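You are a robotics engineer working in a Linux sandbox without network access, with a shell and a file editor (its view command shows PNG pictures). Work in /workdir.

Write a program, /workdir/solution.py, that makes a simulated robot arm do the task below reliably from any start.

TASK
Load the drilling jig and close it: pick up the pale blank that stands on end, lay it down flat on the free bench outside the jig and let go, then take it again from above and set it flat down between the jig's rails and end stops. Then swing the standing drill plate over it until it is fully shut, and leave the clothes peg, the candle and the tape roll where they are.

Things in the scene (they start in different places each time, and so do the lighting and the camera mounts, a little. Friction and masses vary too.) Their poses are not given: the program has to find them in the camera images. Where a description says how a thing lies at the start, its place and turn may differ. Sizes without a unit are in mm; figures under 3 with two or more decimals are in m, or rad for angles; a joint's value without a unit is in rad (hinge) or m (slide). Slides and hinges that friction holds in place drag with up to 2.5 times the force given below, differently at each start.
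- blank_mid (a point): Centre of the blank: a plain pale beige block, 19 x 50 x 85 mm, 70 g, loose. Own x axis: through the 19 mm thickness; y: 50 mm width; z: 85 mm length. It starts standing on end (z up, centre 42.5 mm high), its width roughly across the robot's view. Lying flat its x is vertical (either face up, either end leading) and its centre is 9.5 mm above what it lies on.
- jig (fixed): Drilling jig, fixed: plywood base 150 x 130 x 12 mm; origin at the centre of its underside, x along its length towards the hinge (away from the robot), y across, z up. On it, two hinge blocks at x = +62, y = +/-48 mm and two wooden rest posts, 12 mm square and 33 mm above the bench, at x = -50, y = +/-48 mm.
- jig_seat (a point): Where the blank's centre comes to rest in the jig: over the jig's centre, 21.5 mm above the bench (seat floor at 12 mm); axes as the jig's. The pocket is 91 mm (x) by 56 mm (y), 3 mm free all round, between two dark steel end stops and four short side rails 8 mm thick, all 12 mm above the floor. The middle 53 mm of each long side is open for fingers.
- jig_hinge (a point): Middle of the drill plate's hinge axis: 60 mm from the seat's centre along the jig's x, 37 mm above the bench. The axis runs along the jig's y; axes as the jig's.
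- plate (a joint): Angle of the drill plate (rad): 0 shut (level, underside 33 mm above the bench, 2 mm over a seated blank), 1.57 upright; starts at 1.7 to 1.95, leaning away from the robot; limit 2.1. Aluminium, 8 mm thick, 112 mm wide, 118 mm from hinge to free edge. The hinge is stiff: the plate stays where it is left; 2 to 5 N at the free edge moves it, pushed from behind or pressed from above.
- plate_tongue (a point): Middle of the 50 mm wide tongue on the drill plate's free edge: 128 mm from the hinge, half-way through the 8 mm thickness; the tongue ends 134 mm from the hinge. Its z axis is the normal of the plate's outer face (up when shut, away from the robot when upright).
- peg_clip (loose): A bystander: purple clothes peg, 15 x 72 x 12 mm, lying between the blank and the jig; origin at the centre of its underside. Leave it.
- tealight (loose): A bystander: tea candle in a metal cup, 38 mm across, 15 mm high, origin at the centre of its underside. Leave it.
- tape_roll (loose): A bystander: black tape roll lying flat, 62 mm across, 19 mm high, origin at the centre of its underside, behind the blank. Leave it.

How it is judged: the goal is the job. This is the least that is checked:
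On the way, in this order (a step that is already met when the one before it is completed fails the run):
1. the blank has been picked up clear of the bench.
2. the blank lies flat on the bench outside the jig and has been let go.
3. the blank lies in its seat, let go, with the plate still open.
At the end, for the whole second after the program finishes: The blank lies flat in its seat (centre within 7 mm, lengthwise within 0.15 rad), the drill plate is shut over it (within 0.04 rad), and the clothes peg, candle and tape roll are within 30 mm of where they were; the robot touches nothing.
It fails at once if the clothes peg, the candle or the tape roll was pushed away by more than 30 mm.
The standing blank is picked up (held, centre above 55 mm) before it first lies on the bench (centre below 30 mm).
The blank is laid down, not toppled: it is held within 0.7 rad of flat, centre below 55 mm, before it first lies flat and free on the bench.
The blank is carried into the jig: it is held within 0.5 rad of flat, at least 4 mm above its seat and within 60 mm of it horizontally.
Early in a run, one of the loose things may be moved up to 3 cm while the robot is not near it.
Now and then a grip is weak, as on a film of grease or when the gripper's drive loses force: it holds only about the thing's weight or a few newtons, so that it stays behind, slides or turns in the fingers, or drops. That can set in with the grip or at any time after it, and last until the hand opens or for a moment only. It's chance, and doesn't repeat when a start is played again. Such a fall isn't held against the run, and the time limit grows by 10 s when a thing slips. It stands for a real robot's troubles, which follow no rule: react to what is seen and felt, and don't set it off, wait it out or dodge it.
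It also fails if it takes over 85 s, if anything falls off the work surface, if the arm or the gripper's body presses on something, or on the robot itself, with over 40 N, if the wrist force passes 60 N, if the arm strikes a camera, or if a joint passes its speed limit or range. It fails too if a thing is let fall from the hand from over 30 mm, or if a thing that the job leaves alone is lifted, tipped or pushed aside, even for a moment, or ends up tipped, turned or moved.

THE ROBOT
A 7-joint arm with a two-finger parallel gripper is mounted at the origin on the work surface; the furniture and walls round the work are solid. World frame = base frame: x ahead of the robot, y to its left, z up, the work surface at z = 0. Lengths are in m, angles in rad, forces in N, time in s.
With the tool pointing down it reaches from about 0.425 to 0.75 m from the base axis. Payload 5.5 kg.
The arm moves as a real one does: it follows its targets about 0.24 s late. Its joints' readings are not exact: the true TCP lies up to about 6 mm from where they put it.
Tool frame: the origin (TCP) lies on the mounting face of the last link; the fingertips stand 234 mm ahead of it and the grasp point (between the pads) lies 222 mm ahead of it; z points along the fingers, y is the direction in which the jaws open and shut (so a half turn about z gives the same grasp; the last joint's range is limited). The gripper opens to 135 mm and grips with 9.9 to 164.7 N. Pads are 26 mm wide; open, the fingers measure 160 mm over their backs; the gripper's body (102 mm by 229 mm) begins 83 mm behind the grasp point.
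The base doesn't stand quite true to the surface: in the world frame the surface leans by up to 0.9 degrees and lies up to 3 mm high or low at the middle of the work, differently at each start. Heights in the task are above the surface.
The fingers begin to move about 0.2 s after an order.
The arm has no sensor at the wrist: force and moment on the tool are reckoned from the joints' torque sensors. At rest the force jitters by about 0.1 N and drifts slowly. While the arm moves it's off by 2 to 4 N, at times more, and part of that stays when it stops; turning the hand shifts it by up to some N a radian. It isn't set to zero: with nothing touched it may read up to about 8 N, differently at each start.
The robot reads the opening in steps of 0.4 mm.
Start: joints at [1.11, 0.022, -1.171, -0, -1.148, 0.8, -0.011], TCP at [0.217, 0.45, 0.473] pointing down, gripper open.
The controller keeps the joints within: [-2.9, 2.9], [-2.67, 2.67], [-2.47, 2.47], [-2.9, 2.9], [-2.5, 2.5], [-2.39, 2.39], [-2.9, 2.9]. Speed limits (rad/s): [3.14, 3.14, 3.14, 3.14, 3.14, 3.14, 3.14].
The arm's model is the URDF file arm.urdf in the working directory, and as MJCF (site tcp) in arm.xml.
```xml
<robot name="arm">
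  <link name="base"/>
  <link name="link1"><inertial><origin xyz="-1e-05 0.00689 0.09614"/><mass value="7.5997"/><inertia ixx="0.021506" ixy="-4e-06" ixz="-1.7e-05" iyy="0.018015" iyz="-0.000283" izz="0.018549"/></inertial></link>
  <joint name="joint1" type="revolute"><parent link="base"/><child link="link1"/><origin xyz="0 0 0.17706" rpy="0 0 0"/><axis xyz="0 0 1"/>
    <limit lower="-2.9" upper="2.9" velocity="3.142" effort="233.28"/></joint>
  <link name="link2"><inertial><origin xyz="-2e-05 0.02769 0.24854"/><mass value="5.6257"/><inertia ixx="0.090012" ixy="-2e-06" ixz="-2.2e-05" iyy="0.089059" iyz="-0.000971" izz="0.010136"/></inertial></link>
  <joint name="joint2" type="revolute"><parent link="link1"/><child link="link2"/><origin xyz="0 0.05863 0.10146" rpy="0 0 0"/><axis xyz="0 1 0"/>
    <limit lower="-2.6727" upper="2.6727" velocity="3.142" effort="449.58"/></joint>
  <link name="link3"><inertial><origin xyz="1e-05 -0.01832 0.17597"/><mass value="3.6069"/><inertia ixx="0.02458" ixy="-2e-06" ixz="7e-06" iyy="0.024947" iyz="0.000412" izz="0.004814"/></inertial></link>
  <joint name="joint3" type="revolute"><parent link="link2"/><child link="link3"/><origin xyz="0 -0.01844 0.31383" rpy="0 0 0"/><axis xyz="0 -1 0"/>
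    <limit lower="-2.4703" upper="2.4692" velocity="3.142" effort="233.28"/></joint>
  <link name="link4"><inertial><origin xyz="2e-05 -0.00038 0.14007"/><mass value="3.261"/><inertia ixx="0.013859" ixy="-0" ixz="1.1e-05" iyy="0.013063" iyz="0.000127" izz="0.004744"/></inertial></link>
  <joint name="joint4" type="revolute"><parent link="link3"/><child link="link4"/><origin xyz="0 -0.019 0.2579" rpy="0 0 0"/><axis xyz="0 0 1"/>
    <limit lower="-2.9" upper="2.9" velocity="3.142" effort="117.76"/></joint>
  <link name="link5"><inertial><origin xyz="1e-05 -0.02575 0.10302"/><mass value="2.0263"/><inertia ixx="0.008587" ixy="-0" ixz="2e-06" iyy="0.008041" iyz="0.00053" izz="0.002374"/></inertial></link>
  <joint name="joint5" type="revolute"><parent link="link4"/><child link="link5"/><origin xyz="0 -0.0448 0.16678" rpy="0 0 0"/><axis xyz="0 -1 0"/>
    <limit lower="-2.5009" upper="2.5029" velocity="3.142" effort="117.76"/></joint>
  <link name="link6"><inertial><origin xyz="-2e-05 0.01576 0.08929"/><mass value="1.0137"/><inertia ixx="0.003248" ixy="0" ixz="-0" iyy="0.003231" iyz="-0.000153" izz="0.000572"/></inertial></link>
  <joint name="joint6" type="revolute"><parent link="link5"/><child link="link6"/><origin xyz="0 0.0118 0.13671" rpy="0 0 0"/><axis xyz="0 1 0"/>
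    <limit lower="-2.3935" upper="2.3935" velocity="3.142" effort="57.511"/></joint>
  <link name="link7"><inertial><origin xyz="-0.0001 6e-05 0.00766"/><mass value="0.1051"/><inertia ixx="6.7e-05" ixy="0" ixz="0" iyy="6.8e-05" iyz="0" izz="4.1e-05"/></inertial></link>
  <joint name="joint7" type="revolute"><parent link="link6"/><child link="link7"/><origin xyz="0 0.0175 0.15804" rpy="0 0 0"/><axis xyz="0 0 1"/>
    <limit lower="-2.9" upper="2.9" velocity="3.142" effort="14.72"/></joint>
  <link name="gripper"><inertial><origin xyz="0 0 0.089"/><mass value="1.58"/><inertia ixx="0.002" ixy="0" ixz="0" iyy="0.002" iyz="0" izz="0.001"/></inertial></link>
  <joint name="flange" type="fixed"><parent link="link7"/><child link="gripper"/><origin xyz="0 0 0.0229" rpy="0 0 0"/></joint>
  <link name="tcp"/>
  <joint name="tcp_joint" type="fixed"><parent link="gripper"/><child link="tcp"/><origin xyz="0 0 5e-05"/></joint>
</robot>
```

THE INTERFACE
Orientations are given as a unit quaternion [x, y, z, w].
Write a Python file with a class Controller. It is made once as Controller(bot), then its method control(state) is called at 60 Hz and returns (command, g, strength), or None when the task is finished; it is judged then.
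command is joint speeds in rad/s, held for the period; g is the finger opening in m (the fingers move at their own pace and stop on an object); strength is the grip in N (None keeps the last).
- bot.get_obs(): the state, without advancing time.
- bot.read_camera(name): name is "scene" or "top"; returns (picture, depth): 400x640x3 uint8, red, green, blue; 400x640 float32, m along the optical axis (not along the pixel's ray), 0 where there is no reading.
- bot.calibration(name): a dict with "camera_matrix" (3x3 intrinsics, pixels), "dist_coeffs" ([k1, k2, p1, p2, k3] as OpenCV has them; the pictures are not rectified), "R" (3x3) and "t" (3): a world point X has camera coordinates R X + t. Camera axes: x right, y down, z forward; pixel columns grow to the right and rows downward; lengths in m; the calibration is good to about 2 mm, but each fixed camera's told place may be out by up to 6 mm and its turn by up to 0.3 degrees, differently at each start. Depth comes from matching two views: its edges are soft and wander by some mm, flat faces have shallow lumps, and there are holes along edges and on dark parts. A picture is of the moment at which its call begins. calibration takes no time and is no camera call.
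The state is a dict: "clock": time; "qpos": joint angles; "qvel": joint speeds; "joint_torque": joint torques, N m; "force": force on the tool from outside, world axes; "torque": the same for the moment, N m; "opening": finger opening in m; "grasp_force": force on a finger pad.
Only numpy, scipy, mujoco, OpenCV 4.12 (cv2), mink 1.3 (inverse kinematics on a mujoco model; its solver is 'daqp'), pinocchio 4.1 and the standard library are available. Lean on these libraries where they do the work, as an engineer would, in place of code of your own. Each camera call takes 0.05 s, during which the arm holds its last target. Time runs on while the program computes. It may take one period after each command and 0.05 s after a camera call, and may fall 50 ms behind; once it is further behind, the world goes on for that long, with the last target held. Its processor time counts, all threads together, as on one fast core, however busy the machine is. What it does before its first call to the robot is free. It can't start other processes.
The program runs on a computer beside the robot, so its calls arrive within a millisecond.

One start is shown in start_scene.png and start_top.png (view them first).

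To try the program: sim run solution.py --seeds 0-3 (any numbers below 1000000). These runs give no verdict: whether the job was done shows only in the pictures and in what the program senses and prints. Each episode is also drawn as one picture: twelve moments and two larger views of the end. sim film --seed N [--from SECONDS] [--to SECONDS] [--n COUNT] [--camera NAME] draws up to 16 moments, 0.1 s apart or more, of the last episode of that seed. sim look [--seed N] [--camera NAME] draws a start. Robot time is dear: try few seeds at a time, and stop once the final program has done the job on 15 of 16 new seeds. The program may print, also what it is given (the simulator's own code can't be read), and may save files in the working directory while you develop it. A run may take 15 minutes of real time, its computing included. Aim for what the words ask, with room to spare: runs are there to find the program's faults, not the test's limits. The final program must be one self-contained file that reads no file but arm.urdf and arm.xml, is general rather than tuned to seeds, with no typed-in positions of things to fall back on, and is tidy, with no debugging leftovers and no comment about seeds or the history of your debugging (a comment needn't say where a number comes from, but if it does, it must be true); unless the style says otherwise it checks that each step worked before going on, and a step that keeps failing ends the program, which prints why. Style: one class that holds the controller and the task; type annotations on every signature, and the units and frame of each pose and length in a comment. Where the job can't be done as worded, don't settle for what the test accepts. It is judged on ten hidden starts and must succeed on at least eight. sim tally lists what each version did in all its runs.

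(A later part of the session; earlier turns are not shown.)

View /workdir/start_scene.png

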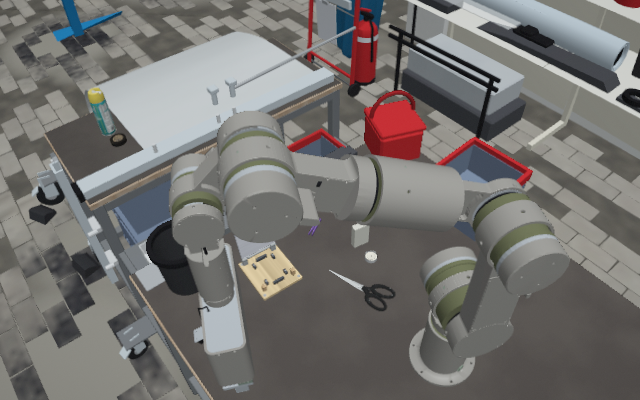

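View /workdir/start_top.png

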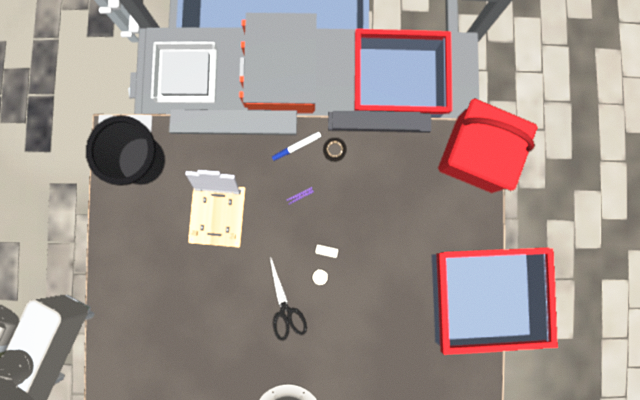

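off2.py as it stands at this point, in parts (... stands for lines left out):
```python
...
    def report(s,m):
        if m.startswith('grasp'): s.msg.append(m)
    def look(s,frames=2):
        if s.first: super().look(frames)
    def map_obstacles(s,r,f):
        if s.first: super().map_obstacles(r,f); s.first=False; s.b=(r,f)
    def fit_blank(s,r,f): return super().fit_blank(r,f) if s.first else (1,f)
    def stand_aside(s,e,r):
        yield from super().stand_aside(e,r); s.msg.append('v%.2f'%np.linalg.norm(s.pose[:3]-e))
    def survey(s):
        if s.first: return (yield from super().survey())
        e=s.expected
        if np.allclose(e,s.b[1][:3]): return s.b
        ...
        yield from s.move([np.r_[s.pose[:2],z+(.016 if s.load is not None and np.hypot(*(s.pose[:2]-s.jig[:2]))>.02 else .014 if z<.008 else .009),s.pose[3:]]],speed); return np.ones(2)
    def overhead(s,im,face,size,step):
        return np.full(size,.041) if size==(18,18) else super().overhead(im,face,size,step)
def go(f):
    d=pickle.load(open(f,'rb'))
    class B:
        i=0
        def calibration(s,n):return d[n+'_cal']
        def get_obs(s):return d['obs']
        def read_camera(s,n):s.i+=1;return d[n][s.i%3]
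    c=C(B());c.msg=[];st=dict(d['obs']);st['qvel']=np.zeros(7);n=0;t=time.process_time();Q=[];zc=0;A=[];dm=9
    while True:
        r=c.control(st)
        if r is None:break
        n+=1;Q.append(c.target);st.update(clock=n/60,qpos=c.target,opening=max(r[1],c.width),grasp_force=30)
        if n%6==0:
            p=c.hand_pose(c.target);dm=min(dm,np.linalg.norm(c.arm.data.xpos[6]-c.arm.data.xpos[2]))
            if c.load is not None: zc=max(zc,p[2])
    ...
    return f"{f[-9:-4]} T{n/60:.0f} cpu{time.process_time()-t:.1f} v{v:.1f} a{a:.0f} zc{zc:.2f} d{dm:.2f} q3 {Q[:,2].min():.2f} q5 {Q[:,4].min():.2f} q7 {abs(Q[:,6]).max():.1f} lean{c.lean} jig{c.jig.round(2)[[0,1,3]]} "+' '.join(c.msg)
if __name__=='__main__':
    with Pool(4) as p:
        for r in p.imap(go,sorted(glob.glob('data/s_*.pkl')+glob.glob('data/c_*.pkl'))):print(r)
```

```bash
cd /workdir; python3 - <<'E'
s=open('solution.py').read()
def rep(a,b):
    global s
    assert s.count(a)==1,a
    s=s.replace(a,b)
def block(a,b,new):
    global s
    i=s.index(a);j=s.index(b,i);s=s[:i]+new+s[j:]
block('        """Points over the wrist, the hand','        grids =','''        """Points over each finger, the body, its side bracket and the wrist.

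        They are along the tool's axes, from the grasp point.
        """
        inner, outer = opening / 2, opening / 2 + 0.013
        boxes = [((-PAD_HALF, inner, -0.083), (PAD_HALF, outer, TIP_AHEAD)),
                 ((-PAD_HALF, -outer, -0.083), (PAD_HALF, -inner, TIP_AHEAD)),
                 ((-0.038, -0.115, -GRASP_AHEAD), (0.038, 0.115, -0.083)),
                 ((-0.068, -0.02, -0.125), (-0.038, 0.02, -0.083)),
                 ((-0.05, -0.05, -0.46), (0.05, 0.05, -GRASP_AHEAD))]
''')
rep("self.hand_parts(self.opening)[2:]","self.hand_parts(self.opening)[:2]")
rep("LEANS = (0.18, 0.3, 0.42)  # pitches (rad) for work from above, keeping the body off the plate","LEANS = (0.28, 0.42)  # pitches (rad) for grips from above, which keep the body off the plate\nPUSH_PITCH = 0.18  # rad")
rep("self.jig[3], LEANS[0]])","self.jig[3], PUSH_PITCH])")
rep('''        _, match, _, (across, along) = cv2.minMaxLoc(
            cv2.matchTemplate(view, template, cv2.TM_CCOEFF_NORMED))
''','''        near_fingers = cv2.dilate(template, np.ones((51, 21)))
        scores = cv2.matchTemplate(view, template, cv2.TM_CCOEFF_NORMED, mask=near_fingers)
        _, match, _, (across, along) = cv2.minMaxLoc(np.nan_to_num(scores, posinf=0.0))
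''')
rep("if match > 0.7:","if match > 0.8:")
rep("        patch = point + [radius","        self.opening = FULL_OPENING\n        patch = point + [radius")
rep("min(span + 0.07, 0.135)","min(span + 0.07, FULL_OPENING)")
rep("FLAT_OPENING = 0.084","FULL_OPENING = 0.135\nFLAT_OPENING = 0.084")
rep("[[-2.3, -0.25], [-2.1, 2.1], [-2.25, 2.25]]","[[-2.3, -0.15], [-2.1, 2.1], [-2.3, 2.3]]")
rep("- 0.57) / 0.26","- 0.57) / 0.255")
rep('''        for leg in (path[:1], path[1:], [goal]):
''','''        legs = [path[:1], path[1:], [goal]]
        if self.strain(path).max() == np.inf:
            # Too far to reach with the hand leaning so much: it leans only once it is there.
            upright = goal * [1, 1, 1, 1, 0]
            first, second = self.route(self.pose, upright, points), self.route(upright, goal, points)
            legs = [first[:1], first[1:], second, [goal]]
        for leg in legs:
''')
open('solution.py','w').write(s)
s=open('off2.py').read()
rep("if s.first: super().map_obstacles(r,f); s.first=False; s.b=(r,f)","""if s.first:
            super().map_obstacles(r,f); s.first=False
            room=cv2.distanceTransform((s.heights==0).astype(np.uint8),cv2.DIST_L2,5)*S.CELL
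            while s.rng:
                rr,b=s.rng.uniform(.43,.7),s.rng.uniform(-.62,-.06);g=np.array([rr*np.cos(b),rr*np.sin(b),.085,b+np.pi/2+s.rng.uniform(-.55,.55)])
                if room[tuple(((g[:2]-S.MAP_ORIGIN)/S.CELL).astype(int))]>.022: f[:]=g;break
            s.b=(r,f); s.msg.append(str(f.round(3)))""")
rep("def go(f):\n","def go(f):\n    f,k=f\n")
rep("c=C(B());","c=C(B());c.rng=np.random.default_rng([k,int(f[-9:-4])]) if k else None;")
rep("    while True:\n        r=c.control(st)\n","    while True:\n        c.state=st\n        try: r=next(c.steps,None)\n        except RuntimeError as e: c.msg.append('FAIL '+str(e));break\n")
rep("sorted(glob.glob('data/s_*.pkl')+glob.glob('data/c_*.pkl'))","[(f,k) for f in sorted(glob.glob('data/s_*.pkl')) for k in range(int(os.environ.get('N',1)))]")
s="import os\n"+s
open('off2.py','w').write(s)
E
export OMP_NUM_THREADS=1 OPENBLAS_NUM_THREADS=1; python3 an8.py | grep -A1 fingers | grep -v '^--'; N=12 python3 off2.py > fuzz.txt; wc -l fuzz.txt; grep FAIL fuzz.txt | cut -c1-330; grep -c "grasp.*grasp" fuzz.txt; for c in 2 3 4 5 6 7; do cut -d' ' -f$c fuzz.txt | sort -V | sed -n '1p;180p;$p' | xargs; done
```

```text
360 fuzz.txt
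57919 T49 cpu2.4 v1.5 a6 zc0.12 d0.40 q3 -2.12 q5 -1.35 q7 2.2 lean0.28 jig[0.52 0.09 0.06] [ 0.482 -0.138  0.085  1.313] v0.07 grasp [ 0.492 -0.14   0.046 -0.258 -0.611] site [ 0.475  0.275  0.021 -0.236  0.96 ] v0.14 v0.14 v0.15 v0.15 FAIL the plate would not shut
57919 T59 cpu2.5 v1.5 a7 zc0.13 d0.41 q3 -2.10 q5 -1.35 q7 2.1 lean0.28 jig[0.52 0.09 0.06] [ 0.393 -0.271  0.085  0.627] v0.07 grasp [ 0.393 -0.271  0.067 -0.944  0.   ] site [ 0.45  -0.2    0.067 -0.418  0.   ] v0.07 grasp [ 0.46  -0.205  0.046 -0.418 -0.698] site [ 0.475  0.275  0.021 -0.236  0.873] v0.14 v0.14 v0.15 v0.15 FA
57919 T48 cpu2.4 v1.5 a5 zc0.13 d0.41 q3 -2.07 q5 -1.35 q7 1.9 lean0.28 jig[0.52 0.09 0.06] [ 0.447 -0.145  0.085  1.115] v0.07 grasp [ 0.457 -0.15   0.046 -0.456 -0.785] site [ 0.475  0.275  0.021 -0.236  0.785] v0.14 v0.14 v0.15 v0.15 FAIL the plate would not shut
57919 T48 cpu2.4 v1.5 a5 zc0.12 d0.41 q3 -2.07 q5 -1.35 q7 1.9 lean0.28 jig[0.52 0.09 0.06] [ 0.428 -0.135  0.085  1.23 ] v0.07 grasp [ 0.438 -0.139  0.046 -0.34  -0.785] site [ 0.475  0.275  0.021 -0.236  0.785] v0.14 v0.14 v0.15 v0.15 FAIL the plate would not shut
57919 T49 cpu2.3 v1.5 a6 zc0.11 d0.36 q3 -2.20 q5 -1.35 q7 1.9 lean0.28 jig[0.52 0.09 0.06] [ 0.655 -0.185  0.085  1.303] v0.07 grasp [ 0.644 -0.182  0.046 -0.268  0.873] site [ 0.375  0.225  0.021  0.064 -0.698] v0.14 v0.14 v0.15 v0.15 FAIL the plate would not shut
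57919 T50 cpu2.4 v1.5 a6 zc0.11 d0.35 q3 -2.16 q5 -1.35 q7 1.9 lean0.28 jig[0.52 0.09 0.06] [ 0.604 -0.273  0.085  1.053] v0.07 grasp [ 0.594 -0.268  0.046 -0.518  0.785] site [ 0.35   0.25   0.021  0.064 -0.785] v0.14 v0.14 v0.15 v0.15 FAIL the plate would not shut
57919 T59 cpu2.5 v1.5 a7 zc0.13 d0.41 q3 -2.07 q5 -1.35 q7 1.9 lean0.28 jig[0.52 0.09 0.06] [ 0.398 -0.178  0.085  0.731] v0.07 grasp [ 0.398 -0.178  0.067 -0.84   0.   ] site [ 0.4   -0.175  0.067 -0.412  0.   ] v0.07 grasp [ 0.41  -0.179  0.046 -0.412 -0.785] site [ 0.475  0.275  0.021 -0.236  0.785] v0.14 v0.14 v0.15 v0.15 FA
57919 T50 cpu2.3 v1.5 a6 zc0.11 d0.36 q3 -2.27 q5 -1.35 q7 1.9 lean0.28 jig[0.52 0.09 0.06] [ 0.647 -0.215  0.085  0.968] v0.07 grasp [ 0.638 -0.209  0.046 -0.603  0.873] site [ 0.375  0.225  0.021  0.064 -0.698] v0.14 v0.14 v0.15 v0.15 FAIL the plate would not shut
57919 T52 cpu2.3 v1.5 a8 zc0.12 d0.35 q3 -2.15 q5 -1.35 q7 1.9 lean0.28 jig[0.52 0.09 0.06] [ 0.58  -0.263  0.085  1.567] v0.07 grasp [ 0.569 -0.263  0.046 -0.003  0.785] site [ 0.35   0.25   0.021  0.064 -0.785] v0.14 v0.14 v0.15 v0.15 FAIL the plate would not shut
57919 T59 cpu2.4 v1.5 a11 zc0.13 d0.41 q3 -2.12 q5 -1.35 q7 2.2 lean0.28 jig[0.52 0.09 0.06] [ 0.472 -0.239  0.085  0.841] v0.07 grasp [ 0.472 -0.239  0.067 -0.73   0.   ] site [ 0.475 -0.2    0.067 -0.399  0.   ] v0.07 grasp [ 0.485 -0.204  0.046 -0.399 -0.611] site [ 0.475  0.275  0.021 -0.236  0.96 ] v0.14 v0.14 v0.15 v0.15 F
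57919 T49 cpu2.3 v1.5 a9 zc0.11 d0.34 q3 -2.16 q5 -1.35 q7 1.9 lean0.28 jig[0.52 0.09 0.06] [ 0.575 -0.19   0.085  1.255] v0.07 grasp [ 0.564 -0.187  0.046 -0.316  0.698] site [ 0.4   -0.175  0.021  0.064 -0.873] v0.14 v0.14 v0.15 v0.15 FAIL the plate would not shut
57919 T51 cpu2.3 v1.5 a6 zc0.11 d0.36 q3 -2.15 q5 -1.35 q7 1.9 lean0.28 jig[0.52 0.09 0.06] [ 0.628 -0.264  0.085  0.743] v0.07 grasp [ 0.62  -0.256  0.046 -0.828  0.873] site [ 0.375  0.25   0.021  0.064 -0.698] v0.14 v0.14 v0.15 v0.15 FAIL the plate would not shut
79707 T46 cpu2.2 v1.5 a13 zc0.11 d0.42 q3 -2.02 q5 -1.37 q7 2.3 lean0.42 jig[ 0.53  0.22 -0.16] [ 0.513 -0.182  0.085  0.984] v0.07 grasp [ 0.523 -0.188  0.046 -0.586 -0.611] site [ 0.375  0.35   0.021 -0.159  0.96 ] v0.14 v0.14 v0.15 v0.15 FAIL the plate would not shut
79707 T56 cpu2.4 v1.5 a6 zc0.13 d0.42 q3 -2.02 q5 -1.37 q7 2.1 lean0.42 jig[ 0.53  0.22 -0.16] [ 0.457 -0.269  0.085  0.956] v0.07 grasp [ 0.457 -0.269  0.067  0.956  0.   ] site [ 0.45  -0.2    0.067  1.153  0.   ] v0.07 grasp [ 0.46  -0.205  0.046 -0.418 -0.698] site [ 0.375  0.35   0.021 -0.159  0.873] v0.14 v0.14 v0.15 v0.15
79707 T46 cpu2.2 v1.5 a6 zc0.11 d0.40 q3 -2.07 q5 -1.37 q7 2.3 lean0.42 jig[ 0.53  0.22 -0.16] [ 0.486 -0.176  0.085  1.476] v0.07 grasp [ 0.497 -0.177  0.046 -0.095 -0.611] site [ 0.375  0.35   0.021 -0.159  0.96 ] v0.14 v0.14 v0.15 v0.15 FAIL the plate would not shut
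79707 T57 cpu2.4 v1.5 a15 zc0.13 d0.41 q3 -2.04 q5 -1.37 q7 2.3 lean0.42 jig[ 0.53  0.22 -0.16] [ 0.527 -0.239  0.085  1.489] v0.07 grasp [ 0.527 -0.239  0.067 -0.082  0.   ] site [ 0.475 -0.2    0.067 -0.399  0.   ] v0.07 grasp [ 0.485 -0.204  0.046 -0.399 -0.611] site [ 0.375  0.35   0.021 -0.159  0.96 ] v0.14 v0.14 v0.15 v0.1
79707 T49 cpu2.3 v1.5 a11 zc0.11 d0.31 q3 -2.27 q5 -1.34 q7 1.9 lean0.42 jig[ 0.53  0.22 -0.16] [ 0.555 -0.234  0.085  1.39 ] v0.07 grasp [ 0.544 -0.232  0.046 -0.181  0.785] site [ 0.35   0.25   0.021 -0.159 -0.785] v0.14 v0.14 v0.15 v0.15 FAIL the plate would not shut
79707 T46 cpu2.2 v1.5 a7 zc0.11 d0.41 q3 -2.05 q5 -1.37 q7 2.3 lean0.42 jig[ 0.53  0.22 -0.16] [ 0.492 -0.223  0.085  1.296] v0.07 grasp [ 0.503 -0.226  0.046 -0.274 -0.611] site [ 0.375  0.35   0.021 -0.159  0.96 ] v0.14 v0.14 v0.15 v0.15 FAIL the plate would not shut
79707 T57 cpu2.4 v1.5 a12 zc0.13 d0.41 q3 -2.04 q5 -1.37 q7 2.3 lean0.42 jig[ 0.53  0.22 -0.16] [ 0.505 -0.284  0.085  1.374] v0.07 grasp [ 0.505 -0.284  0.067 -0.197  0.   ] site [ 0.475 -0.2    0.067 -0.399  0.   ] v0.07 grasp [ 0.485 -0.204  0.046 -0.399 -0.611] site [ 0.375  0.35   0.021 -0.159  0.96 ] v0.14 v0.14 v0.15 v0.1
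79707 T60 cpu2.4 v1.5 a12 zc0.13 d0.41 q3 -2.04 q5 -1.37 q7 2.3 lean0.42 jig[ 0.53  0.22 -0.16] [ 0.541 -0.31   0.085  1.173] v0.07 grasp [ 0.541 -0.31   0.067 -1.969  0.6  ] site [ 0.475 -0.2    0.067 -1.969  0.6  ] v0.07 grasp [ 0.485 -0.204  0.046 -0.399 -0.611] site [ 0.375  0.35   0.021 -0.159  0.96 ] v0.14 v0.14 v0.15 v0.1
79707 T58 cpu2.4 v1.5 a14 zc0.13 d0.41 q3 -2.04 q5 -1.37 q7 2.3 lean0.42 jig[ 0.53  0.22 -0.16] [ 0.55  -0.308  0.085  1.534] v0.07 grasp [ 0.55  -0.308  0.067 -0.037  0.3  ] site [ 0.475 -0.2    0.067 -0.399  0.3  ] v0.07 grasp [ 0.485 -0.204  0.046 -0.399 -0.611] site [ 0.375  0.35   0.021 -0.159  0.96 ] v0.14 v0.14 v0.15 v0.1
79707 T45 cpu2.2 v1.5 a5 zc0.11 d0.43 q3 -2.00 q5 -1.37 q7 2.0 lean0.42 jig[ 0.53  0.22 -0.16] [ 0.431 -0.101  0.085  1.331] v0.07 grasp [ 0.442 -0.104  0.046 -0.24  -0.785] site [ 0.375  0.35   0.021 -0.159  0.785] v0.14 v0.14 v0.15 v0.15 FAIL the plate would not shut
79707 T46 cpu2.2 v1.5 a5 zc0.11 d0.43 q3 -2.00 q5 -1.37 q7 2.0 lean0.42 jig[ 0.53  0.22 -0.16] [ 0.414 -0.175  0.085  0.97 ] v0.07 grasp [ 0.423 -0.181  0.046 -0.601 -0.785] site [ 0.375  0.35   0.021 -0.159  0.785] v0.14 v0.14 v0.15 v0.15 FAIL the plate would not shut
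79707 T49 cpu2.3 v1.6 a13 zc0.12 d0.37 q3 -2.27 q5 -1.34 q7 1.9 lean0.42 jig[ 0.53  0.22 -0.16] [ 0.625 -0.093  0.085  1.035] v0.07 grasp [ 0.616 -0.088  0.046 -0.536  0.873] site [ 0.35   0.25   0.021 -0.159 -0.698] v0.14 v0.14 v0.15 v0.15 FAIL the plate would not shut
89427 T46 cpu2.3 v1.5 a13 zc0.12 d0.38 q3 -2.04 q5 -1.46 q7 2.2 lean0.28 jig[ 0.4   0.24 -0.07] [ 0.418 -0.109  0.085  1.485] v0.07 grasp [ 0.429 -0.11   0.046 -0.086 -0.785] site [ 0.25   0.375  0.021 -0.075  0.785] v0.14 v0.14 v0.15 v0.15 FAIL the plate would not shut
89427 T50 cpu2.4 v1.6 a11 zc0.11 d0.37 q3 -2.27 q5 -1.45 q7 2.0 lean0.28 jig[ 0.4   0.24 -0.07] [ 0.584 -0.104  0.085  1.013] v0.07 grasp [ 0.575 -0.098  0.046 -0.558  0.785] site [ 0.25   0.375  0.021 -0.075 -0.785] v0.14 v0.14 v0.15 v0.15 FAIL the plate would not shut
89427 T46 cpu2.3 v1.5 a11 zc0.11 d0.40 q3 -2.00 q5 -1.46 q7 2.2 lean0.28 jig[ 0.4   0.24 -0.07] [ 0.437 -0.167  0.085  0.989] v0.07 grasp [ 0.446 -0.173  0.046 -0.582 -0.785] site [ 0.25   0.375  0.021 -0.075  0.785] v0.14 v0.14 v0.15 v0.15 FAIL the plate would not shut
89427 T48 cpu2.4 v1.5 a7 zc0.11 d0.37 q3 -2.27 q5 -1.45 q7 2.0 lean0.28 jig[ 0.4   0.24 -0.07] [ 0.617 -0.174  0.085  0.936] v0.07 grasp [ 0.608 -0.168  0.046 -0.635  0.873] site [ 0.25   0.35   0.021 -0.075 -0.698] v0.14 v0.14 v0.15 v0.15 FAIL the plate would not shut
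89427 T47 cpu2.3 v1.5 a15 zc0.11 d0.36 q3 -2.14 q5 -1.46 q7 2.3 lean0.28 jig[ 0.4   0.24 -0.07] [ 0.475 -0.205  0.085  1.512] v0.07 grasp [ 0.486 -0.206  0.046 -0.059 -0.611] site [ 0.25   0.375  0.021 -0.075  0.96 ] v0.14 v0.14 v0.15 v0.15 FAIL the plate would not shut
89427 T46 cpu2.3 v1.5 a10 zc0.11 d0.38 q3 -2.07 q5 -1.46 q7 2.3 lean0.28 jig[ 0.4   0.24 -0.07] [ 0.52  -0.083  0.085  1.295] v0.07 grasp [ 0.531 -0.086  0.046 -0.276 -0.611] site [ 0.25   0.375  0.021 -0.075  0.96 ] v0.14 v0.14 v0.15 v0.15 FAIL the plate would not shut
89427 T49 cpu2.3 v1.5 a14 zc0.11 d0.32 q3 -2.26 q5 -1.45 q7 2.0 lean0.28 jig[ 0.4   0.24 -0.07] [ 0.587 -0.179  0.085  1.508] v0.07 grasp [ 0.576 -0.178  0.046 -0.063  0.785] site [ 0.25   0.375  0.021 -0.075 -0.785] v0.14 v0.14 v0.15 v0.15 FAIL the plate would not shut
89427 T49 cpu2.3 v1.5 a8 zc0.12 d0.34 q3 -2.15 q5 -1.45 q7 2.0 lean0.28 jig[ 0.4   0.24 -0.07] [ 0.606 -0.243  0.085  1.524] v0.07 grasp [ 0.595 -0.242  0.046 -0.047  0.785] site [ 0.25   0.375  0.021 -0.075 -0.785] v0.14 v0.14 v0.15 v0.15 FAIL the plate would not shut
89427 T61 cpu2.5 v1.5 a17 zc0.13 d0.35 q3 -2.16 q5 -1.45 q7 2.0 lean0.28 jig[ 0.4   0.24 -0.07] [ 0.549 -0.311  0.085  0.705] v0.07 grasp [ 0.549 -0.311  0.067 -0.865  0.   ] site [ 0.6   -0.225  0.067 -0.359  0.   ] v0.07 grasp [ 0.59  -0.221  0.046 -0.359  0.785] site [ 0.25   0.375  0.021 -0.075 -0.785] v0.14 v0.14 v0.15 v0.1
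89427 T46 cpu2.3 v1.5 a16 zc0.12 d0.38 q3 -2.05 q5 -1.46 q7 2.3 lean0.28 jig[ 0.4   0.24 -0.07] [ 0.484 -0.092  0.085  1.356] v0.07 grasp [ 0.495 -0.094  0.046 -0.215 -0.698] site [ 0.25   0.375  0.021 -0.075  0.873] v0.14 v0.14 v0.15 v0.15 FAIL the plate would not shut
89427 T47 cpu2.3 v1.5 a12 zc0.11 d0.35 q3 -2.13 q5 -1.46 q7 2.3 lean0.28 jig[ 0.4   0.24 -0.07] [ 0.525 -0.139  0.085  1.21 ] v0.07 grasp [ 0.535 -0.143  0.046 -0.361 -0.611] site [ 0.25   0.375  0.021 -0.075  0.96 ] v0.14 v0.14 v0.15 v0.15 FAIL the plate would not shut
89427 T47 cpu2.3 v1.5 a10 zc0.11 d0.40 q3 -1.99 q5 -1.46 q7 2.3 lean0.28 jig[ 0.4   0.24 -0.07] [ 0.481 -0.191  0.085  0.666] v0.07 grasp [ 0.488 -0.2    0.046 -0.904 -0.698] site [ 0.25   0.375  0.021 -0.075  0.873] v0.14 v0.14 v0.15 v0.15 FAIL the plate would not shut
42324 T57 cpu2.3 v1.5 a9 zc0.13 d0.40 q3 -2.01 q5 -1.42 q7 2.0 lean0.28 jig[ 0.45  0.17 -0.17] [ 0.479 -0.047  0.085  1.767] v0.10 grasp [ 0.479 -0.047  0.067 -1.374  0.   ] site [ 0.475 -0.125  0.067 -1.828  0.   ] v0.07 grasp [ 0.486 -0.128  0.046 -0.257 -0.698] site [ 0.45   0.35   0.021 -0.169  0.873] v0.14 v0.14 v0.15 v0.15
42324 T50 cpu2.3 v1.5 a8 zc0.11 d0.33 q3 -2.14 q5 -1.42 q7 2.0 lean0.28 jig[ 0.45  0.17 -0.17] [ 0.634 -0.073  0.085  1.951] v0.07 grasp [ 0.623 -0.077  0.046  0.38   0.873] site [ 0.325  0.325  0.021 -0.169 -0.698] v0.14 v0.14 v0.15 v0.15 FAIL the plate would not shut
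42324 T56 cpu2.3 v1.5 a13 zc0.13 d0.41 q3 -1.96 q5 -1.42 q7 2.0 lean0.28 jig[ 0.45  0.17 -0.17] [ 0.386 -0.23   0.085  0.953] v0.07 grasp [ 0.386 -0.23   0.067 -0.618  0.   ] site [ 0.4   -0.175  0.067 -0.412  0.   ] v0.07 grasp [ 0.41  -0.179  0.046 -0.412 -0.785] site [ 0.45   0.35   0.021 -0.169  0.785] v0.14 v0.14 v0.15 v0.1
42324 T49 cpu2.3 v1.5 a9 zc0.12 d0.37 q3 -2.17 q5 -1.42 q7 2.0 lean0.28 jig[ 0.45  0.17 -0.17] [ 0.579 -0.164  0.085  1.096] v0.07 grasp [ 0.57  -0.159  0.046 -0.475  0.698] site [ 0.3    0.325  0.021 -0.169 -0.873] v0.14 v0.14 v0.15 v0.15 FAIL the plate would not shut
42324 T57 cpu2.4 v1.5 a14 zc0.13 d0.40 q3 -2.01 q5 -1.42 q7 2.0 lean0.28 jig[ 0.45  0.17 -0.17] [ 0.491 -0.274  0.085  1.243] v0.07 grasp [ 0.491 -0.274  0.067 -0.328  0.   ] site [ 0.45  -0.2    0.067 -0.418  0.   ] v0.07 grasp [ 0.46  -0.205  0.046 -0.418 -0.698] site [ 0.45   0.35   0.021 -0.169  0.873] v0.14 v0.14 v0.15 v0.1
42324 T46 cpu2.2 v1.5 a11 zc0.12 d0.39 q3 -2.07 q5 -1.42 q7 2.2 lean0.28 jig[ 0.45  0.17 -0.17] [ 0.509 -0.133  0.085  1.318] v0.07 grasp [ 0.519 -0.136  0.046 -0.253 -0.611] site [ 0.45   0.35   0.021 -0.169  0.96 ] v0.14 v0.14 v0.15 v0.15 FAIL the plate would not shut
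42324 T60 cpu2.4 v1.5 a13 zc0.13 d0.40 q3 -2.01 q5 -1.42 q7 2.1 lean0.28 jig[ 0.45  0.17 -0.17] [ 0.43  -0.298  0.085  1.429] v0.07 grasp [ 0.43  -0.298  0.067 -1.713  0.   ] site [ 0.45  -0.2    0.067 -1.989  0.   ] v0.07 grasp [ 0.46  -0.205  0.046 -0.418 -0.698] site [ 0.45   0.35   0.021 -0.169  0.873] v0.14 v0.14 v0.15 v0.1
42324 T58 cpu2.4 v1.5 a8 zc0.13 d0.34 q3 -2.15 q5 -1.42 q7 2.0 lean0.28 jig[ 0.45  0.17 -0.17] [ 0.576 -0.296  0.085  1.039] v0.07 grasp [ 0.576 -0.296  0.067 -0.531  0.3  ] site [ 0.6   -0.25   0.067 -0.395  0.3  ] v0.07 grasp [ 0.59  -0.246  0.046 -0.395  0.698] site [ 0.3    0.325  0.021 -0.169 -0.873] v0.14 v0.14 v0.15 v0.15
42324 T46 cpu2.2 v1.5 a8 zc0.13 d0.41 q3 -1.96 q5 -1.42 q7 2.0 lean0.28 jig[ 0.45  0.17 -0.17] [ 0.433 -0.087  0.085  0.97 ] v0.09 grasp [ 0.443 -0.093  0.046 -0.601 -0.785] site [ 0.45   0.35   0.021 -0.169  0.785] v0.14 v0.14 v0.15 v0.15 FAIL the plate would not shut
42324 T46 cpu2.2 v1.5 a12 zc0.11 d0.40 q3 -1.99 q5 -1.42 q7 2.0 lean0.28 jig[ 0.45  0.17 -0.17] [ 0.391 -0.237  0.085  1.575] v0.07 grasp [ 0.402 -0.237  0.046  0.004 -0.785] site [ 0.45   0.35   0.021 -0.169  0.785] v0.14 v0.14 v0.15 v0.15 FAIL the plate would not shut
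42324 T57 cpu2.4 v1.5 a14 zc0.13 d0.40 q3 -2.01 q5 -1.42 q7 2.0 lean0.28 jig[ 0.45  0.17 -0.17] [ 0.532 -0.277  0.085  1.065] v0.07 grasp [ 0.532 -0.277  0.067 -0.506  0.   ] site [ 0.45  -0.2    0.067 -0.418  0.   ] v0.07 grasp [ 0.46  -0.205  0.046 -0.418 -0.698] site [ 0.45   0.35   0.021 -0.169  0.873] v0.14 v0.14 v0.15 v0.1
42324 T46 cpu2.2 v1.5 a10 zc0.12 d0.41 q3 -1.99 q5 -1.42 q7 2.0 lean0.28 jig[ 0.45  0.17 -0.17] [ 0.474 -0.151  0.085  1.081] v0.07 grasp [ 0.484 -0.156  0.046 -0.49  -0.698] site [ 0.45   0.35   0.021 -0.169  0.873] v0.14 v0.14 v0.15 v0.15 FAIL the plate would not shut
13333 T48 cpu2.2 v1.5 a9 zc0.11 d0.32 q3 -2.18 q5 -1.34 q7 1.9 lean0.28 jig[ 0.5  0.2 -0.1] [ 0.52  -0.151  0.085  1.892] v0.07 grasp [ 0.51  -0.154  0.046  0.321  0.785] site [ 0.325  0.275  0.021 -0.095 -0.785] v0.14 v0.14 v0.15 v0.15 FAIL the plate would not shut
13333 T48 cpu2.2 v1.5 a8 zc0.11 d0.33 q3 -2.18 q5 -1.34 q7 1.9 lean0.28 jig[ 0.5  0.2 -0.1] [ 0.611 -0.215  0.085  1.274] v0.07 grasp [ 0.6   -0.212  0.046 -0.296  0.785] site [ 0.325  0.3    0.021 -0.095 -0.785] v0.14 v0.14 v0.15 v0.15 FAIL the plate would not shut
13333 T47 cpu2.2 v1.5 a12 zc0.11 d0.39 q3 -2.14 q5 -1.37 q7 2.3 lean0.28 jig[ 0.5  0.2 -0.1] [ 0.463 -0.233  0.085  1.531] v0.07 grasp [ 0.474 -0.233  0.046 -0.04  -0.611] site [ 0.375  0.35   0.021 -0.095  0.96 ] v0.14 v0.14 v0.15 v0.15 FAIL the plate would not shut
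13333 T48 cpu2.2 v1.5 a8 zc0.11 d0.35 q3 -2.20 q5 -1.34 q7 1.9 lean0.28 jig[ 0.5  0.2 -0.1] [ 0.612 -0.17   0.085  1.247] v0.07 grasp [ 0.602 -0.167  0.046 -0.324  0.785] site [ 0.325  0.275  0.021 -0.095 -0.785] v0.14 v0.14 v0.15 v0.15 FAIL the plate would not shut
< truncated lines 54-310 >
... would not shut
01146 T48 cpu2.3 v1.5 a9 zc0.13 d0.36 q3 -2.20 q5 -1.42 q7 2.2 lean0.28 jig[ 0.46  0.15 -0.05] [ 0.539 -0.086  0.085  1.674] v0.10 grasp [ 0.55  -0.085  0.046  0.104 -0.611] site [ 0.45   0.35   0.021 -0.05   0.96 ] v0.14 v0.14 v0.15 v0.15 FAIL the plate would not shut
01146 T50 cpu2.4 v1.5 a6 zc0.11 d0.34 q3 -2.27 q5 -1.42 q7 2.0 lean0.28 jig[ 0.46  0.15 -0.05] [ 0.562 -0.105  0.085  1.195] v0.10 grasp [ 0.551 -0.101  0.046 -0.376  0.698] site [ 0.275  0.325  0.021 -0.05  -0.873] v0.14 v0.14 v0.15 v0.15 FAIL the plate would not shut
01146 T58 cpu2.4 v1.5 a13 zc0.13 d0.38 q3 -2.12 q5 -1.42 q7 2.0 lean0.28 jig[ 0.46  0.15 -0.05] [ 0.455 -0.232  0.085  0.791] v0.07 grasp [ 0.455 -0.232  0.067 -0.78   0.   ] site [ 0.45  -0.2    0.067 -0.418  0.   ] v0.07 grasp [ 0.46  -0.205  0.046 -0.418 -0.698] site [ 0.45   0.35   0.021 -0.05   0.873] v0.14 v0.14 v0.15 v0.1
80940 T47 cpu2.4 v1.5 a9 zc0.11 d0.36 q3 -2.11 q5 -1.44 q7 2.2 lean0.28 jig[ 0.42  0.2  -0.18] [ 0.535 -0.153  0.085  1.279] v0.07 grasp [ 0.546 -0.156  0.046 -0.292 -0.611] site [ 0.45   0.375  0.021 -0.181  0.96 ] v0.14 v0.14 v0.15 v0.15 FAIL the plate would not shut
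80940 T47 cpu2.3 v1.5 a10 zc0.11 d0.37 q3 -2.07 q5 -1.44 q7 2.2 lean0.28 jig[ 0.42  0.2  -0.18] [ 0.497 -0.189  0.085  0.822] v0.07 grasp [ 0.505 -0.196  0.046 -0.749 -0.611] site [ 0.45   0.375  0.021 -0.181  0.96 ] v0.14 v0.14 v0.15 v0.15 FAIL the plate would not shut
80940 T47 cpu2.3 v1.5 a10 zc0.11 d0.34 q3 -2.18 q5 -1.44 q7 2.2 lean0.28 jig[ 0.42  0.2  -0.18] [ 0.46  -0.264  0.085  1.568] v0.07 grasp [ 0.471 -0.264  0.046 -0.002 -0.611] site [ 0.45   0.375  0.021 -0.181  0.96 ] v0.14 v0.14 v0.15 v0.15 FAIL the plate would not shut
80940 T47 cpu2.3 v1.5 a11 zc0.11 d0.34 q3 -2.17 q5 -1.44 q7 2.2 lean0.28 jig[ 0.42  0.2  -0.18] [ 0.454 -0.265  0.085  1.456] v0.07 grasp [ 0.465 -0.266  0.046 -0.115 -0.611] site [ 0.45   0.375  0.021 -0.181  0.96 ] v0.14 v0.14 v0.15 v0.15 FAIL the plate would not shut
80940 T47 cpu2.3 v1.5 a10 zc0.11 d0.38 q3 -2.05 q5 -1.44 q7 2.2 lean0.28 jig[ 0.42  0.2  -0.18] [ 0.526 -0.197  0.085  0.79 ] v0.07 grasp [ 0.533 -0.204  0.046 -0.781 -0.611] site [ 0.45   0.375  0.021 -0.181  0.96 ] v0.14 v0.14 v0.15 v0.15 FAIL the plate would not shut
80940 T60 cpu2.6 v1.5 a13 zc0.13 d0.35 q3 -2.17 q5 -1.44 q7 2.0 lean0.28 jig[ 0.42  0.2  -0.18] [ 0.538 -0.255  0.085  1.446] v0.07 grasp [ 0.538 -0.255  0.067 -0.125  0.   ] site [ 0.6   -0.225  0.067 -0.359  0.   ] v0.07 grasp [ 0.59  -0.221  0.046 -0.359  0.785] site [ 0.25   0.35   0.021 -0.181 -0.785] v0.14 v0.14 v0.15 v0.1
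80940 T46 cpu2.3 v1.5 a14 zc0.12 d0.41 q3 -1.98 q5 -1.44 q7 2.0 lean0.28 jig[ 0.42  0.2  -0.18] [ 0.44  -0.174  0.085  1.33 ] v0.07 grasp [ 0.451 -0.177  0.046 -0.24  -0.785] site [ 0.45   0.375  0.021 -0.181  0.785] v0.14 v0.14 v0.15 v0.15 FAIL the plate would not shut
80940 T49 cpu2.4 v1.5 a6 zc0.11 d0.31 q3 -2.18 q5 -1.44 q7 2.0 lean0.28 jig[ 0.42  0.2  -0.18] [ 0.627 -0.06   0.085  1.97 ] v0.07 grasp [ 0.616 -0.064  0.046  0.399  0.873] site [ 0.275  0.35   0.021 -0.181 -0.698] v0.14 v0.14 v0.15 v0.15 FAIL the plate would not shut
80940 T46 cpu2.3 v1.5 a12 zc0.11 d0.39 q3 -2.06 q5 -1.44 q7 2.2 lean0.28 jig[ 0.42  0.2  -0.18] [ 0.484 -0.152  0.085  1.326] v0.07 grasp [ 0.495 -0.154  0.046 -0.245 -0.611] site [ 0.45   0.375  0.021 -0.181  0.96 ] v0.14 v0.14 v0.15 v0.15 FAIL the plate would not shut
80940 T46 cpu2.3 v1.5 a11 zc0.11 d0.41 q3 -1.98 q5 -1.44 q7 2.0 lean0.28 jig[ 0.42  0.2  -0.18] [ 0.429 -0.126  0.085  1.587] v0.07 grasp [ 0.44  -0.126  0.046  0.016 -0.785] site [ 0.45   0.375  0.021 -0.181  0.785] v0.14 v0.14 v0.15 v0.15 FAIL the plate would not shut
80940 T48 cpu2.4 v1.5 a10 zc0.11 d0.35 q3 -2.17 q5 -1.44 q7 2.0 lean0.28 jig[ 0.42  0.2  -0.18] [ 0.579 -0.178  0.085  1.206] v0.07 grasp [ 0.568 -0.174  0.046 -0.365  0.698] site [ 0.275  0.325  0.021  0.119 -0.873] v0.14 v0.14 v0.15 v0.15 FAIL the plate would not shut
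80940 T46 cpu2.4 v1.5 a11 zc0.12 d0.39 q3 -2.04 q5 -1.44 q7 2.2 lean0.28 jig[ 0.42  0.2  -0.18] [ 0.5   -0.07   0.085  1.352] v0.07 grasp [ 0.51  -0.072  0.046 -0.219 -0.611] site [ 0.45   0.375  0.021 -0.181  0.96 ] v0.14 v0.14 v0.15 v0.15 FAIL the plate would not shut
93709 T49 cpu2.3 v1.5 a14 zc0.12 d0.34 q3 -2.19 q5 -1.35 q7 1.9 lean0.28 jig[ 0.48  0.21 -0.07] [ 0.562 -0.179  0.085  1.252] v0.07 grasp [ 0.552 -0.176  0.046 -0.319  0.698] site [ 0.275  0.325  0.021 -0.074 -0.873] v0.14 v0.14 v0.15 v0.15 FAIL the plate would not shut
93709 T46 cpu2.2 v1.5 a12 zc0.11 d0.44 q3 -1.99 q5 -1.35 q7 2.0 lean0.28 jig[ 0.48  0.21 -0.07] [ 0.488 -0.093  0.085  1.07 ] v0.07 grasp [ 0.498 -0.098  0.046 -0.501 -0.698] site [ 0.45   0.375  0.021 -0.074  0.873] v0.14 v0.14 v0.15 v0.15 FAIL the plate would not shut
93709 T56 cpu2.4 v1.5 a11 zc0.13 d0.43 q3 -1.99 q5 -1.35 q7 2.0 lean0.28 jig[ 0.48  0.21 -0.07] [ 0.44  -0.238  0.085  0.919] v0.07 grasp [ 0.44  -0.238  0.067  0.919  0.   ] site [ 0.45  -0.2    0.067  1.153  0.   ] v0.07 grasp [ 0.46  -0.205  0.046 -0.418 -0.698] site [ 0.45   0.375  0.021 -0.074  0.873] v0.14 v0.14 v0.15 v0.1
93709 T49 cpu2.4 v1.5 a7 zc0.14 d0.41 q3 -2.08 q5 -1.35 q7 1.9 lean0.28 jig[ 0.48  0.21 -0.07] [ 0.611 -0.037  0.085  1.082] v0.10 grasp [ 0.601 -0.032  0.046 -0.488  0.698] site [ 0.275  0.325  0.021 -0.074 -0.873] v0.14 v0.14 v0.15 v0.15 FAIL the plate would not shut
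93709 T57 cpu2.4 v1.5 a12 zc0.13 d0.42 q3 -2.04 q5 -1.35 q7 2.1 lean0.28 jig[ 0.48  0.21 -0.07] [ 0.522 -0.312  0.085  1.481] v0.07 grasp [ 0.522 -0.312  0.067 -0.09   0.   ] site [ 0.475 -0.2    0.067 -0.399  0.   ] v0.07 grasp [ 0.485 -0.204  0.046 -0.399 -0.611] site [ 0.45   0.375  0.021 -0.074  0.96 ] v0.14 v0.14 v0.15 v0.1
93709 T49 cpu2.3 v1.5 a7 zc0.11 d0.37 q3 -2.16 q5 -1.35 q7 1.9 lean0.28 jig[ 0.48  0.21 -0.07] [ 0.607 -0.056  0.085  1.332] v0.07 grasp [ 0.596 -0.054  0.046 -0.239  0.698] site [ 0.275  0.325  0.021 -0.074 -0.873] v0.14 v0.14 v0.15 v0.15 FAIL the plate would not shut
93709 T47 cpu2.3 v1.5 a16 zc0.11 d0.41 q3 -2.05 q5 -1.35 q7 2.1 lean0.28 jig[ 0.48  0.21 -0.07] [ 0.534 -0.159  0.085  1.018] v0.07 grasp [ 0.543 -0.165  0.046 -0.552 -0.611] site [ 0.45   0.375  0.021 -0.074  0.96 ] v0.14 v0.14 v0.15 v0.15 FAIL the plate would not shut
93709 T49 cpu2.3 v1.5 a9 zc0.12 d0.34 q3 -2.16 q5 -1.35 q7 1.9 lean0.28 jig[ 0.48  0.21 -0.07] [ 0.584 -0.281  0.085  1.642] v0.07 grasp [ 0.573 -0.282  0.046  0.071  0.785] site [ 0.325  0.35   0.021 -0.074 -0.785] v0.14 v0.14 v0.15 v0.15 FAIL the plate would not shut
93709 T46 cpu2.3 v1.5 a13 zc0.11 d0.42 q3 -2.03 q5 -1.35 q7 2.1 lean0.28 jig[ 0.48  0.21 -0.07] [ 0.51  -0.144  0.085  1.284] v0.07 grasp [ 0.521 -0.147  0.046 -0.287 -0.611] site [ 0.45   0.375  0.021 -0.074  0.96 ] v0.14 v0.14 v0.15 v0.15 FAIL the plate would not shut
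93709 T46 cpu2.3 v1.5 a5 zc0.11 d0.44 q3 -1.95 q5 -1.35 q7 1.9 lean0.28 jig[ 0.48  0.21 -0.07] [ 0.411 -0.152  0.085  1.402] v0.07 grasp [ 0.422 -0.154  0.046 -0.168 -0.785] site [ 0.45   0.375  0.021 -0.074  0.785] v0.14 v0.14 v0.15 v0.15 FAIL the plate would not shut
93709 T51 cpu2.4 v1.5 a9 zc0.11 d0.34 q3 -2.20 q5 -1.35 q7 1.9 lean0.28 jig[ 0.48  0.21 -0.07] [ 0.596 -0.232  0.085  1.698] v0.07 grasp [ 0.585 -0.233  0.046  0.127  0.873] site [ 0.325  0.35   0.021 -0.074 -0.698] v0.14 v0.14 v0.15 v0.15 FAIL the plate would not shut
93709 T47 cpu2.3 v1.5 a12 zc0.11 d0.41 q3 -2.04 q5 -1.35 q7 2.1 lean0.28 jig[ 0.48  0.21 -0.07] [ 0.508 -0.228  0.085  0.769] v0.07 grasp [ 0.516 -0.236  0.046 -0.802 -0.611] site [ 0.45   0.375  0.021 -0.074  0.96 ] v0.14 v0.14 v0.15 v0.15 FAIL the plate would not shut
68228 T50 cpu2.3 v1.5 a8 zc0.11 d0.34 q3 -2.24 q5 -1.35 q7 1.9 lean0.42 jig[0.57 0.18 0.07] [ 0.62  -0.115  0.085  1.319] v0.07 grasp [ 0.609 -0.112  0.046 -0.252  0.785] site [ 0.35   0.25   0.021  0.068 -0.785] v0.14 v0.14 v0.15 v0.15 FAIL the plate would not shut
68228 T47 cpu2.2 v1.5 a5 zc0.11 d0.40 q3 -2.17 q5 -1.28 q7 1.9 lean0.42 jig[0.57 0.18 0.07] [ 0.447 -0.08   0.085  1.33 ] v0.07 grasp [ 0.458 -0.083  0.046 -0.241 -0.785] site [0.45  0.35  0.021 0.068 0.785] v0.14 v0.14 v0.15 v0.15 FAIL the plate would not shut
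68228 T58 cpu2.5 v1.5 a7 zc0.13 d0.40 q3 -2.17 q5 -1.28 q7 1.9 lean0.42 jig[0.57 0.18 0.07] [ 0.402 -0.236  0.085  1.082] v0.07 grasp [ 0.402 -0.236  0.067 -0.489  0.   ] site [ 0.45  -0.2    0.067 -0.418  0.   ] v0.07 grasp [ 0.46  -0.205  0.046 -0.418 -0.785] site [0.45  0.35  0.021 0.068 0.785] v0.14 v0.14 v0.15 v0.15 FAIL th
68228 T59 cpu2.4 v1.5 a7 zc0.13 d0.40 q3 -2.17 q5 -1.28 q7 1.9 lean0.42 jig[0.57 0.18 0.07] [ 0.413 -0.273  0.085  0.462] v0.07 grasp [ 0.413 -0.273  0.067 -1.109  0.   ] site [ 0.45  -0.2    0.067 -0.418  0.   ] v0.07 grasp [ 0.46  -0.205  0.046 -0.418 -0.785] site [0.45  0.35  0.021 0.068 0.785] v0.14 v0.14 v0.15 v0.15 FAIL th
68228 T48 cpu2.3 v1.5 a5 zc0.11 d0.40 q3 -2.17 q5 -1.28 q7 1.9 lean0.42 jig[0.57 0.18 0.07] [ 0.432 -0.202  0.085  1.133] v0.07 grasp [ 0.442 -0.207  0.046 -0.437 -0.785] site [0.45  0.35  0.021 0.068 0.785] v0.14 v0.14 v0.15 v0.15 FAIL the plate would not shut
68228 T58 cpu2.4 v1.5 a6 zc0.13 d0.40 q3 -2.17 q5 -1.28 q7 1.9 lean0.42 jig[0.57 0.18 0.07] [ 0.4   -0.226  0.085  0.54 ] v0.07 grasp [ 0.4   -0.226  0.067 -1.031  0.   ] site [ 0.4   -0.175  0.067 -0.412  0.   ] v0.07 grasp [ 0.41  -0.179  0.046 -0.412 -0.785] site [0.45  0.35  0.021 0.068 0.785] v0.14 v0.14 v0.15 v0.15 FAIL th
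68228 T48 cpu2.4 v1.5 a6 zc0.11 d0.45 q3 -1.91 q5 -1.28 q7 2.2 lean0.42 jig[0.57 0.18 0.07] [ 0.497 -0.224  0.085  0.917] v0.07 grasp [ 0.505 -0.231  0.046 -0.654 -0.611] site [ 0.45   0.35   0.021 -0.232  0.96 ] v0.14 v0.14 v0.15 v0.15 FAIL the plate would not shut
68228 T60 cpu2.4 v1.5 a7 zc0.13 d0.34 q3 -2.18 q5 -1.35 q7 1.9 lean0.42 jig[0.57 0.18 0.07] [ 0.531 -0.366  0.085  1.464] v0.09 grasp [ 0.531 -0.366  0.067 -0.107  0.3  ] site [ 0.6   -0.25   0.067 -0.395  0.3  ] v0.07 grasp [ 0.59  -0.246  0.046 -0.395  0.785] site [ 0.35   0.25   0.021  0.068 -0.785] v0.14 v0.14 v0.15 v0.15 FA
68228 T60 cpu2.7 v1.5 a6 zc0.13 d0.45 q3 -1.94 q5 -1.28 q7 2.2 lean0.42 jig[0.57 0.18 0.07] [ 0.469 -0.328  0.085  1.059] v0.07 grasp [ 0.469 -0.328  0.067 -2.083  0.   ] site [ 0.475 -0.2    0.067 -1.969  0.   ] v0.07 grasp [ 0.485 -0.204  0.046 -0.399 -0.611] site [ 0.45   0.35   0.021 -0.232  0.96 ] v0.14 v0.14 v0.15 v0.15 FA
68228 T58 cpu2.4 v1.5 a7 zc0.13 d0.40 q3 -2.17 q5 -1.28 q7 1.9 lean0.42 jig[0.57 0.18 0.07] [ 0.39  -0.223  0.085  1.102] v0.07 grasp [ 0.39  -0.223  0.067 -0.469  0.   ] site [ 0.4   -0.175  0.067 -0.412  0.   ] v0.07 grasp [ 0.41  -0.179  0.046 -0.412 -0.785] site [0.45  0.35  0.021 0.068 0.785] v0.14 v0.14 v0.15 v0.15 FAIL th
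68228 T49 cpu2.4 v1.5 a5 zc0.11 d0.34 q3 -2.18 q5 -1.34 q7 1.9 lean0.42 jig[0.57 0.18 0.07] [ 0.661 -0.145  0.085  1.8  ] v0.07 grasp [ 0.651 -0.147  0.046  0.229  0.873] site [ 0.375  0.225  0.021  0.068 -0.698] v0.14 v0.14 v0.15 v0.15 FAIL the plate would not shut
68228 T48 cpu2.4 v1.5 a6 zc0.11 d0.45 q3 -1.91 q5 -1.28 q7 2.2 lean0.42 jig[0.57 0.18 0.07] [ 0.497 -0.205  0.085  0.678] v0.07 grasp [ 0.504 -0.213  0.046 -0.893 -0.611] site [ 0.45   0.35   0.021 -0.232  0.96 ] v0.14 v0.14 v0.15 v0.15 FAIL the plate would not shut
12317 T58 cpu2.6 v1.5 a7 zc0.13 d0.45 q3 -1.93 q5 -1.32 q7 2.2 lean0.42 jig[0.57 0.2  0.01] [ 0.477 -0.33   0.085  1.794] v0.07 grasp [ 0.477 -0.33   0.067  0.223  0.   ] site [ 0.475 -0.2    0.067 -0.399  0.   ] v0.07 grasp [ 0.485 -0.204  0.046 -0.399 -0.611] site [ 0.425  0.35   0.021 -0.288  0.96 ] v0.14 v0.14 v0.15 v0.15 FA
12317 T47 cpu2.2 v1.5 a6 zc0.11 d0.40 q3 -2.15 q5 -1.32 q7 1.9 lean0.42 jig[0.57 0.2  0.01] [ 0.483 -0.07   0.085  1.302] v0.07 grasp [ 0.494 -0.073  0.046 -0.269 -0.785] site [0.425 0.35  0.021 0.012 0.785] v0.14 v0.14 v0.15 v0.15 FAIL the plate would not shut
12317 T49 cpu2.3 v1.5 a10 zc0.11 d0.34 q3 -2.18 q5 -1.35 q7 1.9 lean0.42 jig[0.57 0.2  0.01] [ 0.626 -0.31   0.085  0.689] v0.07 grasp [ 0.619 -0.302  0.046 -0.882  0.873] site [ 0.375  0.225  0.021  0.012 -0.698] v0.14 v0.14 v0.15 v0.15 FAIL the plate would not shut
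12317 T51 cpu2.4 v1.6 a15 zc0.11 d0.34 q3 -2.22 q5 -1.35 q7 1.9 lean0.42 jig[0.57 0.2  0.01] [ 0.588 -0.219  0.085  0.71 ] v0.07 grasp [ 0.581 -0.21   0.046 -0.861  0.873] site [ 0.375  0.225  0.021  0.012 -0.698] v0.14 v0.14 v0.15 v0.15 FAIL the plate would not shut
12317 T58 cpu2.5 v1.5 a5 zc0.13 d0.40 q3 -2.15 q5 -1.32 q7 1.9 lean0.42 jig[0.57 0.2  0.01] [ 0.424 -0.258  0.085  0.825] v0.07 grasp [ 0.424 -0.258  0.067  0.825  0.   ] site [ 0.45  -0.2    0.067  1.153  0.   ] v0.07 grasp [ 0.46  -0.205  0.046 -0.418 -0.785] site [0.425 0.35  0.021 0.012 0.785] v0.14 v0.14 v0.15 v0.15 FAIL th
12317 T49 cpu2.3 v1.5 a6 zc0.11 d0.34 q3 -2.19 q5 -1.35 q7 1.9 lean0.42 jig[0.57 0.2  0.01] [ 0.615 -0.227  0.085  1.407] v0.07 grasp [ 0.604 -0.225  0.046 -0.164  0.785] site [ 0.375  0.225  0.021  0.012 -0.785] v0.14 v0.14 v0.15 v0.15 FAIL the plate would not shut
12317 T58 cpu2.4 v1.5 a7 zc0.13 d0.45 q3 -1.93 q5 -1.32 q7 2.2 lean0.42 jig[0.57 0.2  0.01] [ 0.535 -0.303  0.085  0.834] v0.07 grasp [ 0.535 -0.303  0.067 -0.736  0.   ] site [ 0.475 -0.2    0.067 -0.399  0.   ] v0.07 grasp [ 0.485 -0.204  0.046 -0.399 -0.611] site [ 0.425  0.35   0.021 -0.288  0.96 ] v0.14 v0.14 v0.15 v0.15 FA
12317 T47 cpu2.4 v1.5 a7 zc0.11 d0.45 q3 -1.91 q5 -1.32 q7 2.2 lean0.42 jig[0.57 0.2  0.01] [ 0.505 -0.171  0.085  1.095] v0.07 grasp [ 0.514 -0.176  0.046 -0.476 -0.611] site [ 0.425  0.35   0.021 -0.288  0.96 ] v0.14 v0.14 v0.15 v0.15 FAIL the plate would not shut
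12317 T58 cpu2.6 v1.5 a8 zc0.13 d0.39 q3 -2.20 q5 -1.32 q7 2.1 lean0.42 jig[0.57 0.2  0.01] [ 0.539 -0.175  0.085  1.306] v0.07 grasp [ 0.539 -0.175  0.067 -0.265  0.   ] site [ 0.475 -0.175  0.067 -0.353  0.   ] v0.07 grasp [ 0.485 -0.179  0.046 -0.353 -0.698] site [0.425 0.35  0.021 0.012 0.873] v0.14 v0.14 v0.15 v0.15 FAIL th
12317 T47 cpu2.2 v1.5 a6 zc0.11 d0.45 q3 -1.92 q5 -1.32 q7 2.2 lean0.42 jig[0.57 0.2  0.01] [ 0.52  -0.08   0.085  1.404] v0.07 grasp [ 0.531 -0.082  0.046 -0.167 -0.611] site [ 0.425  0.35   0.021 -0.288  0.96 ] v0.14 v0.14 v0.15 v0.15 FAIL the plate would not shut
12317 T48 cpu2.3 v1.5 a7 zc0.11 d0.34 q3 -2.23 q5 -1.35 q7 1.9 lean0.42 jig[0.57 0.2  0.01] [ 0.591 -0.253  0.085  0.709] v0.07 grasp [ 0.584 -0.244  0.046 -0.862  0.873] site [ 0.375  0.225  0.021  0.012 -0.698] v0.14 v0.14 v0.15 v0.15 FAIL the plate would not shut
12317 T59 cpu2.5 v1.5 a11 zc0.13 d0.33 q3 -2.18 q5 -1.32 q7 2.2 lean0.42 jig[0.57 0.2  0.01] [ 0.548 -0.341  0.085  0.911] v0.08 grasp [ 0.548 -0.341  0.067 -0.66   0.3  ] site [ 0.475 -0.2    0.067 -0.399  0.3  ] v0.07 grasp [ 0.485 -0.204  0.046 -0.399 -0.611] site [ 0.425  0.35   0.021 -0.288  0.96 ] v0.14 v0.14 v0.15 v0.15 F
122
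T4 T49 T61
cpu1.8 cpu2.3 cpu2.7
v0.6 v1.5 v1.6
a5 a9 a17
zc0.00 zc0.12 zc0.14
d0.30 d0.40 d0.63
Traceback (most recent call last):
  File "/workdir/an8.py", line 6, in <module>
    c.sight_fingers(d['looks'][1]['pic']);print('     final offset',L[-1,30:33]*1000)
    ~~~~~~~~~~~~~~~^^^^^^^^^^^^^^^^^^^^^^
TypeError: Controller.sight_fingers() takes 1 positional argument but 2 were given
```

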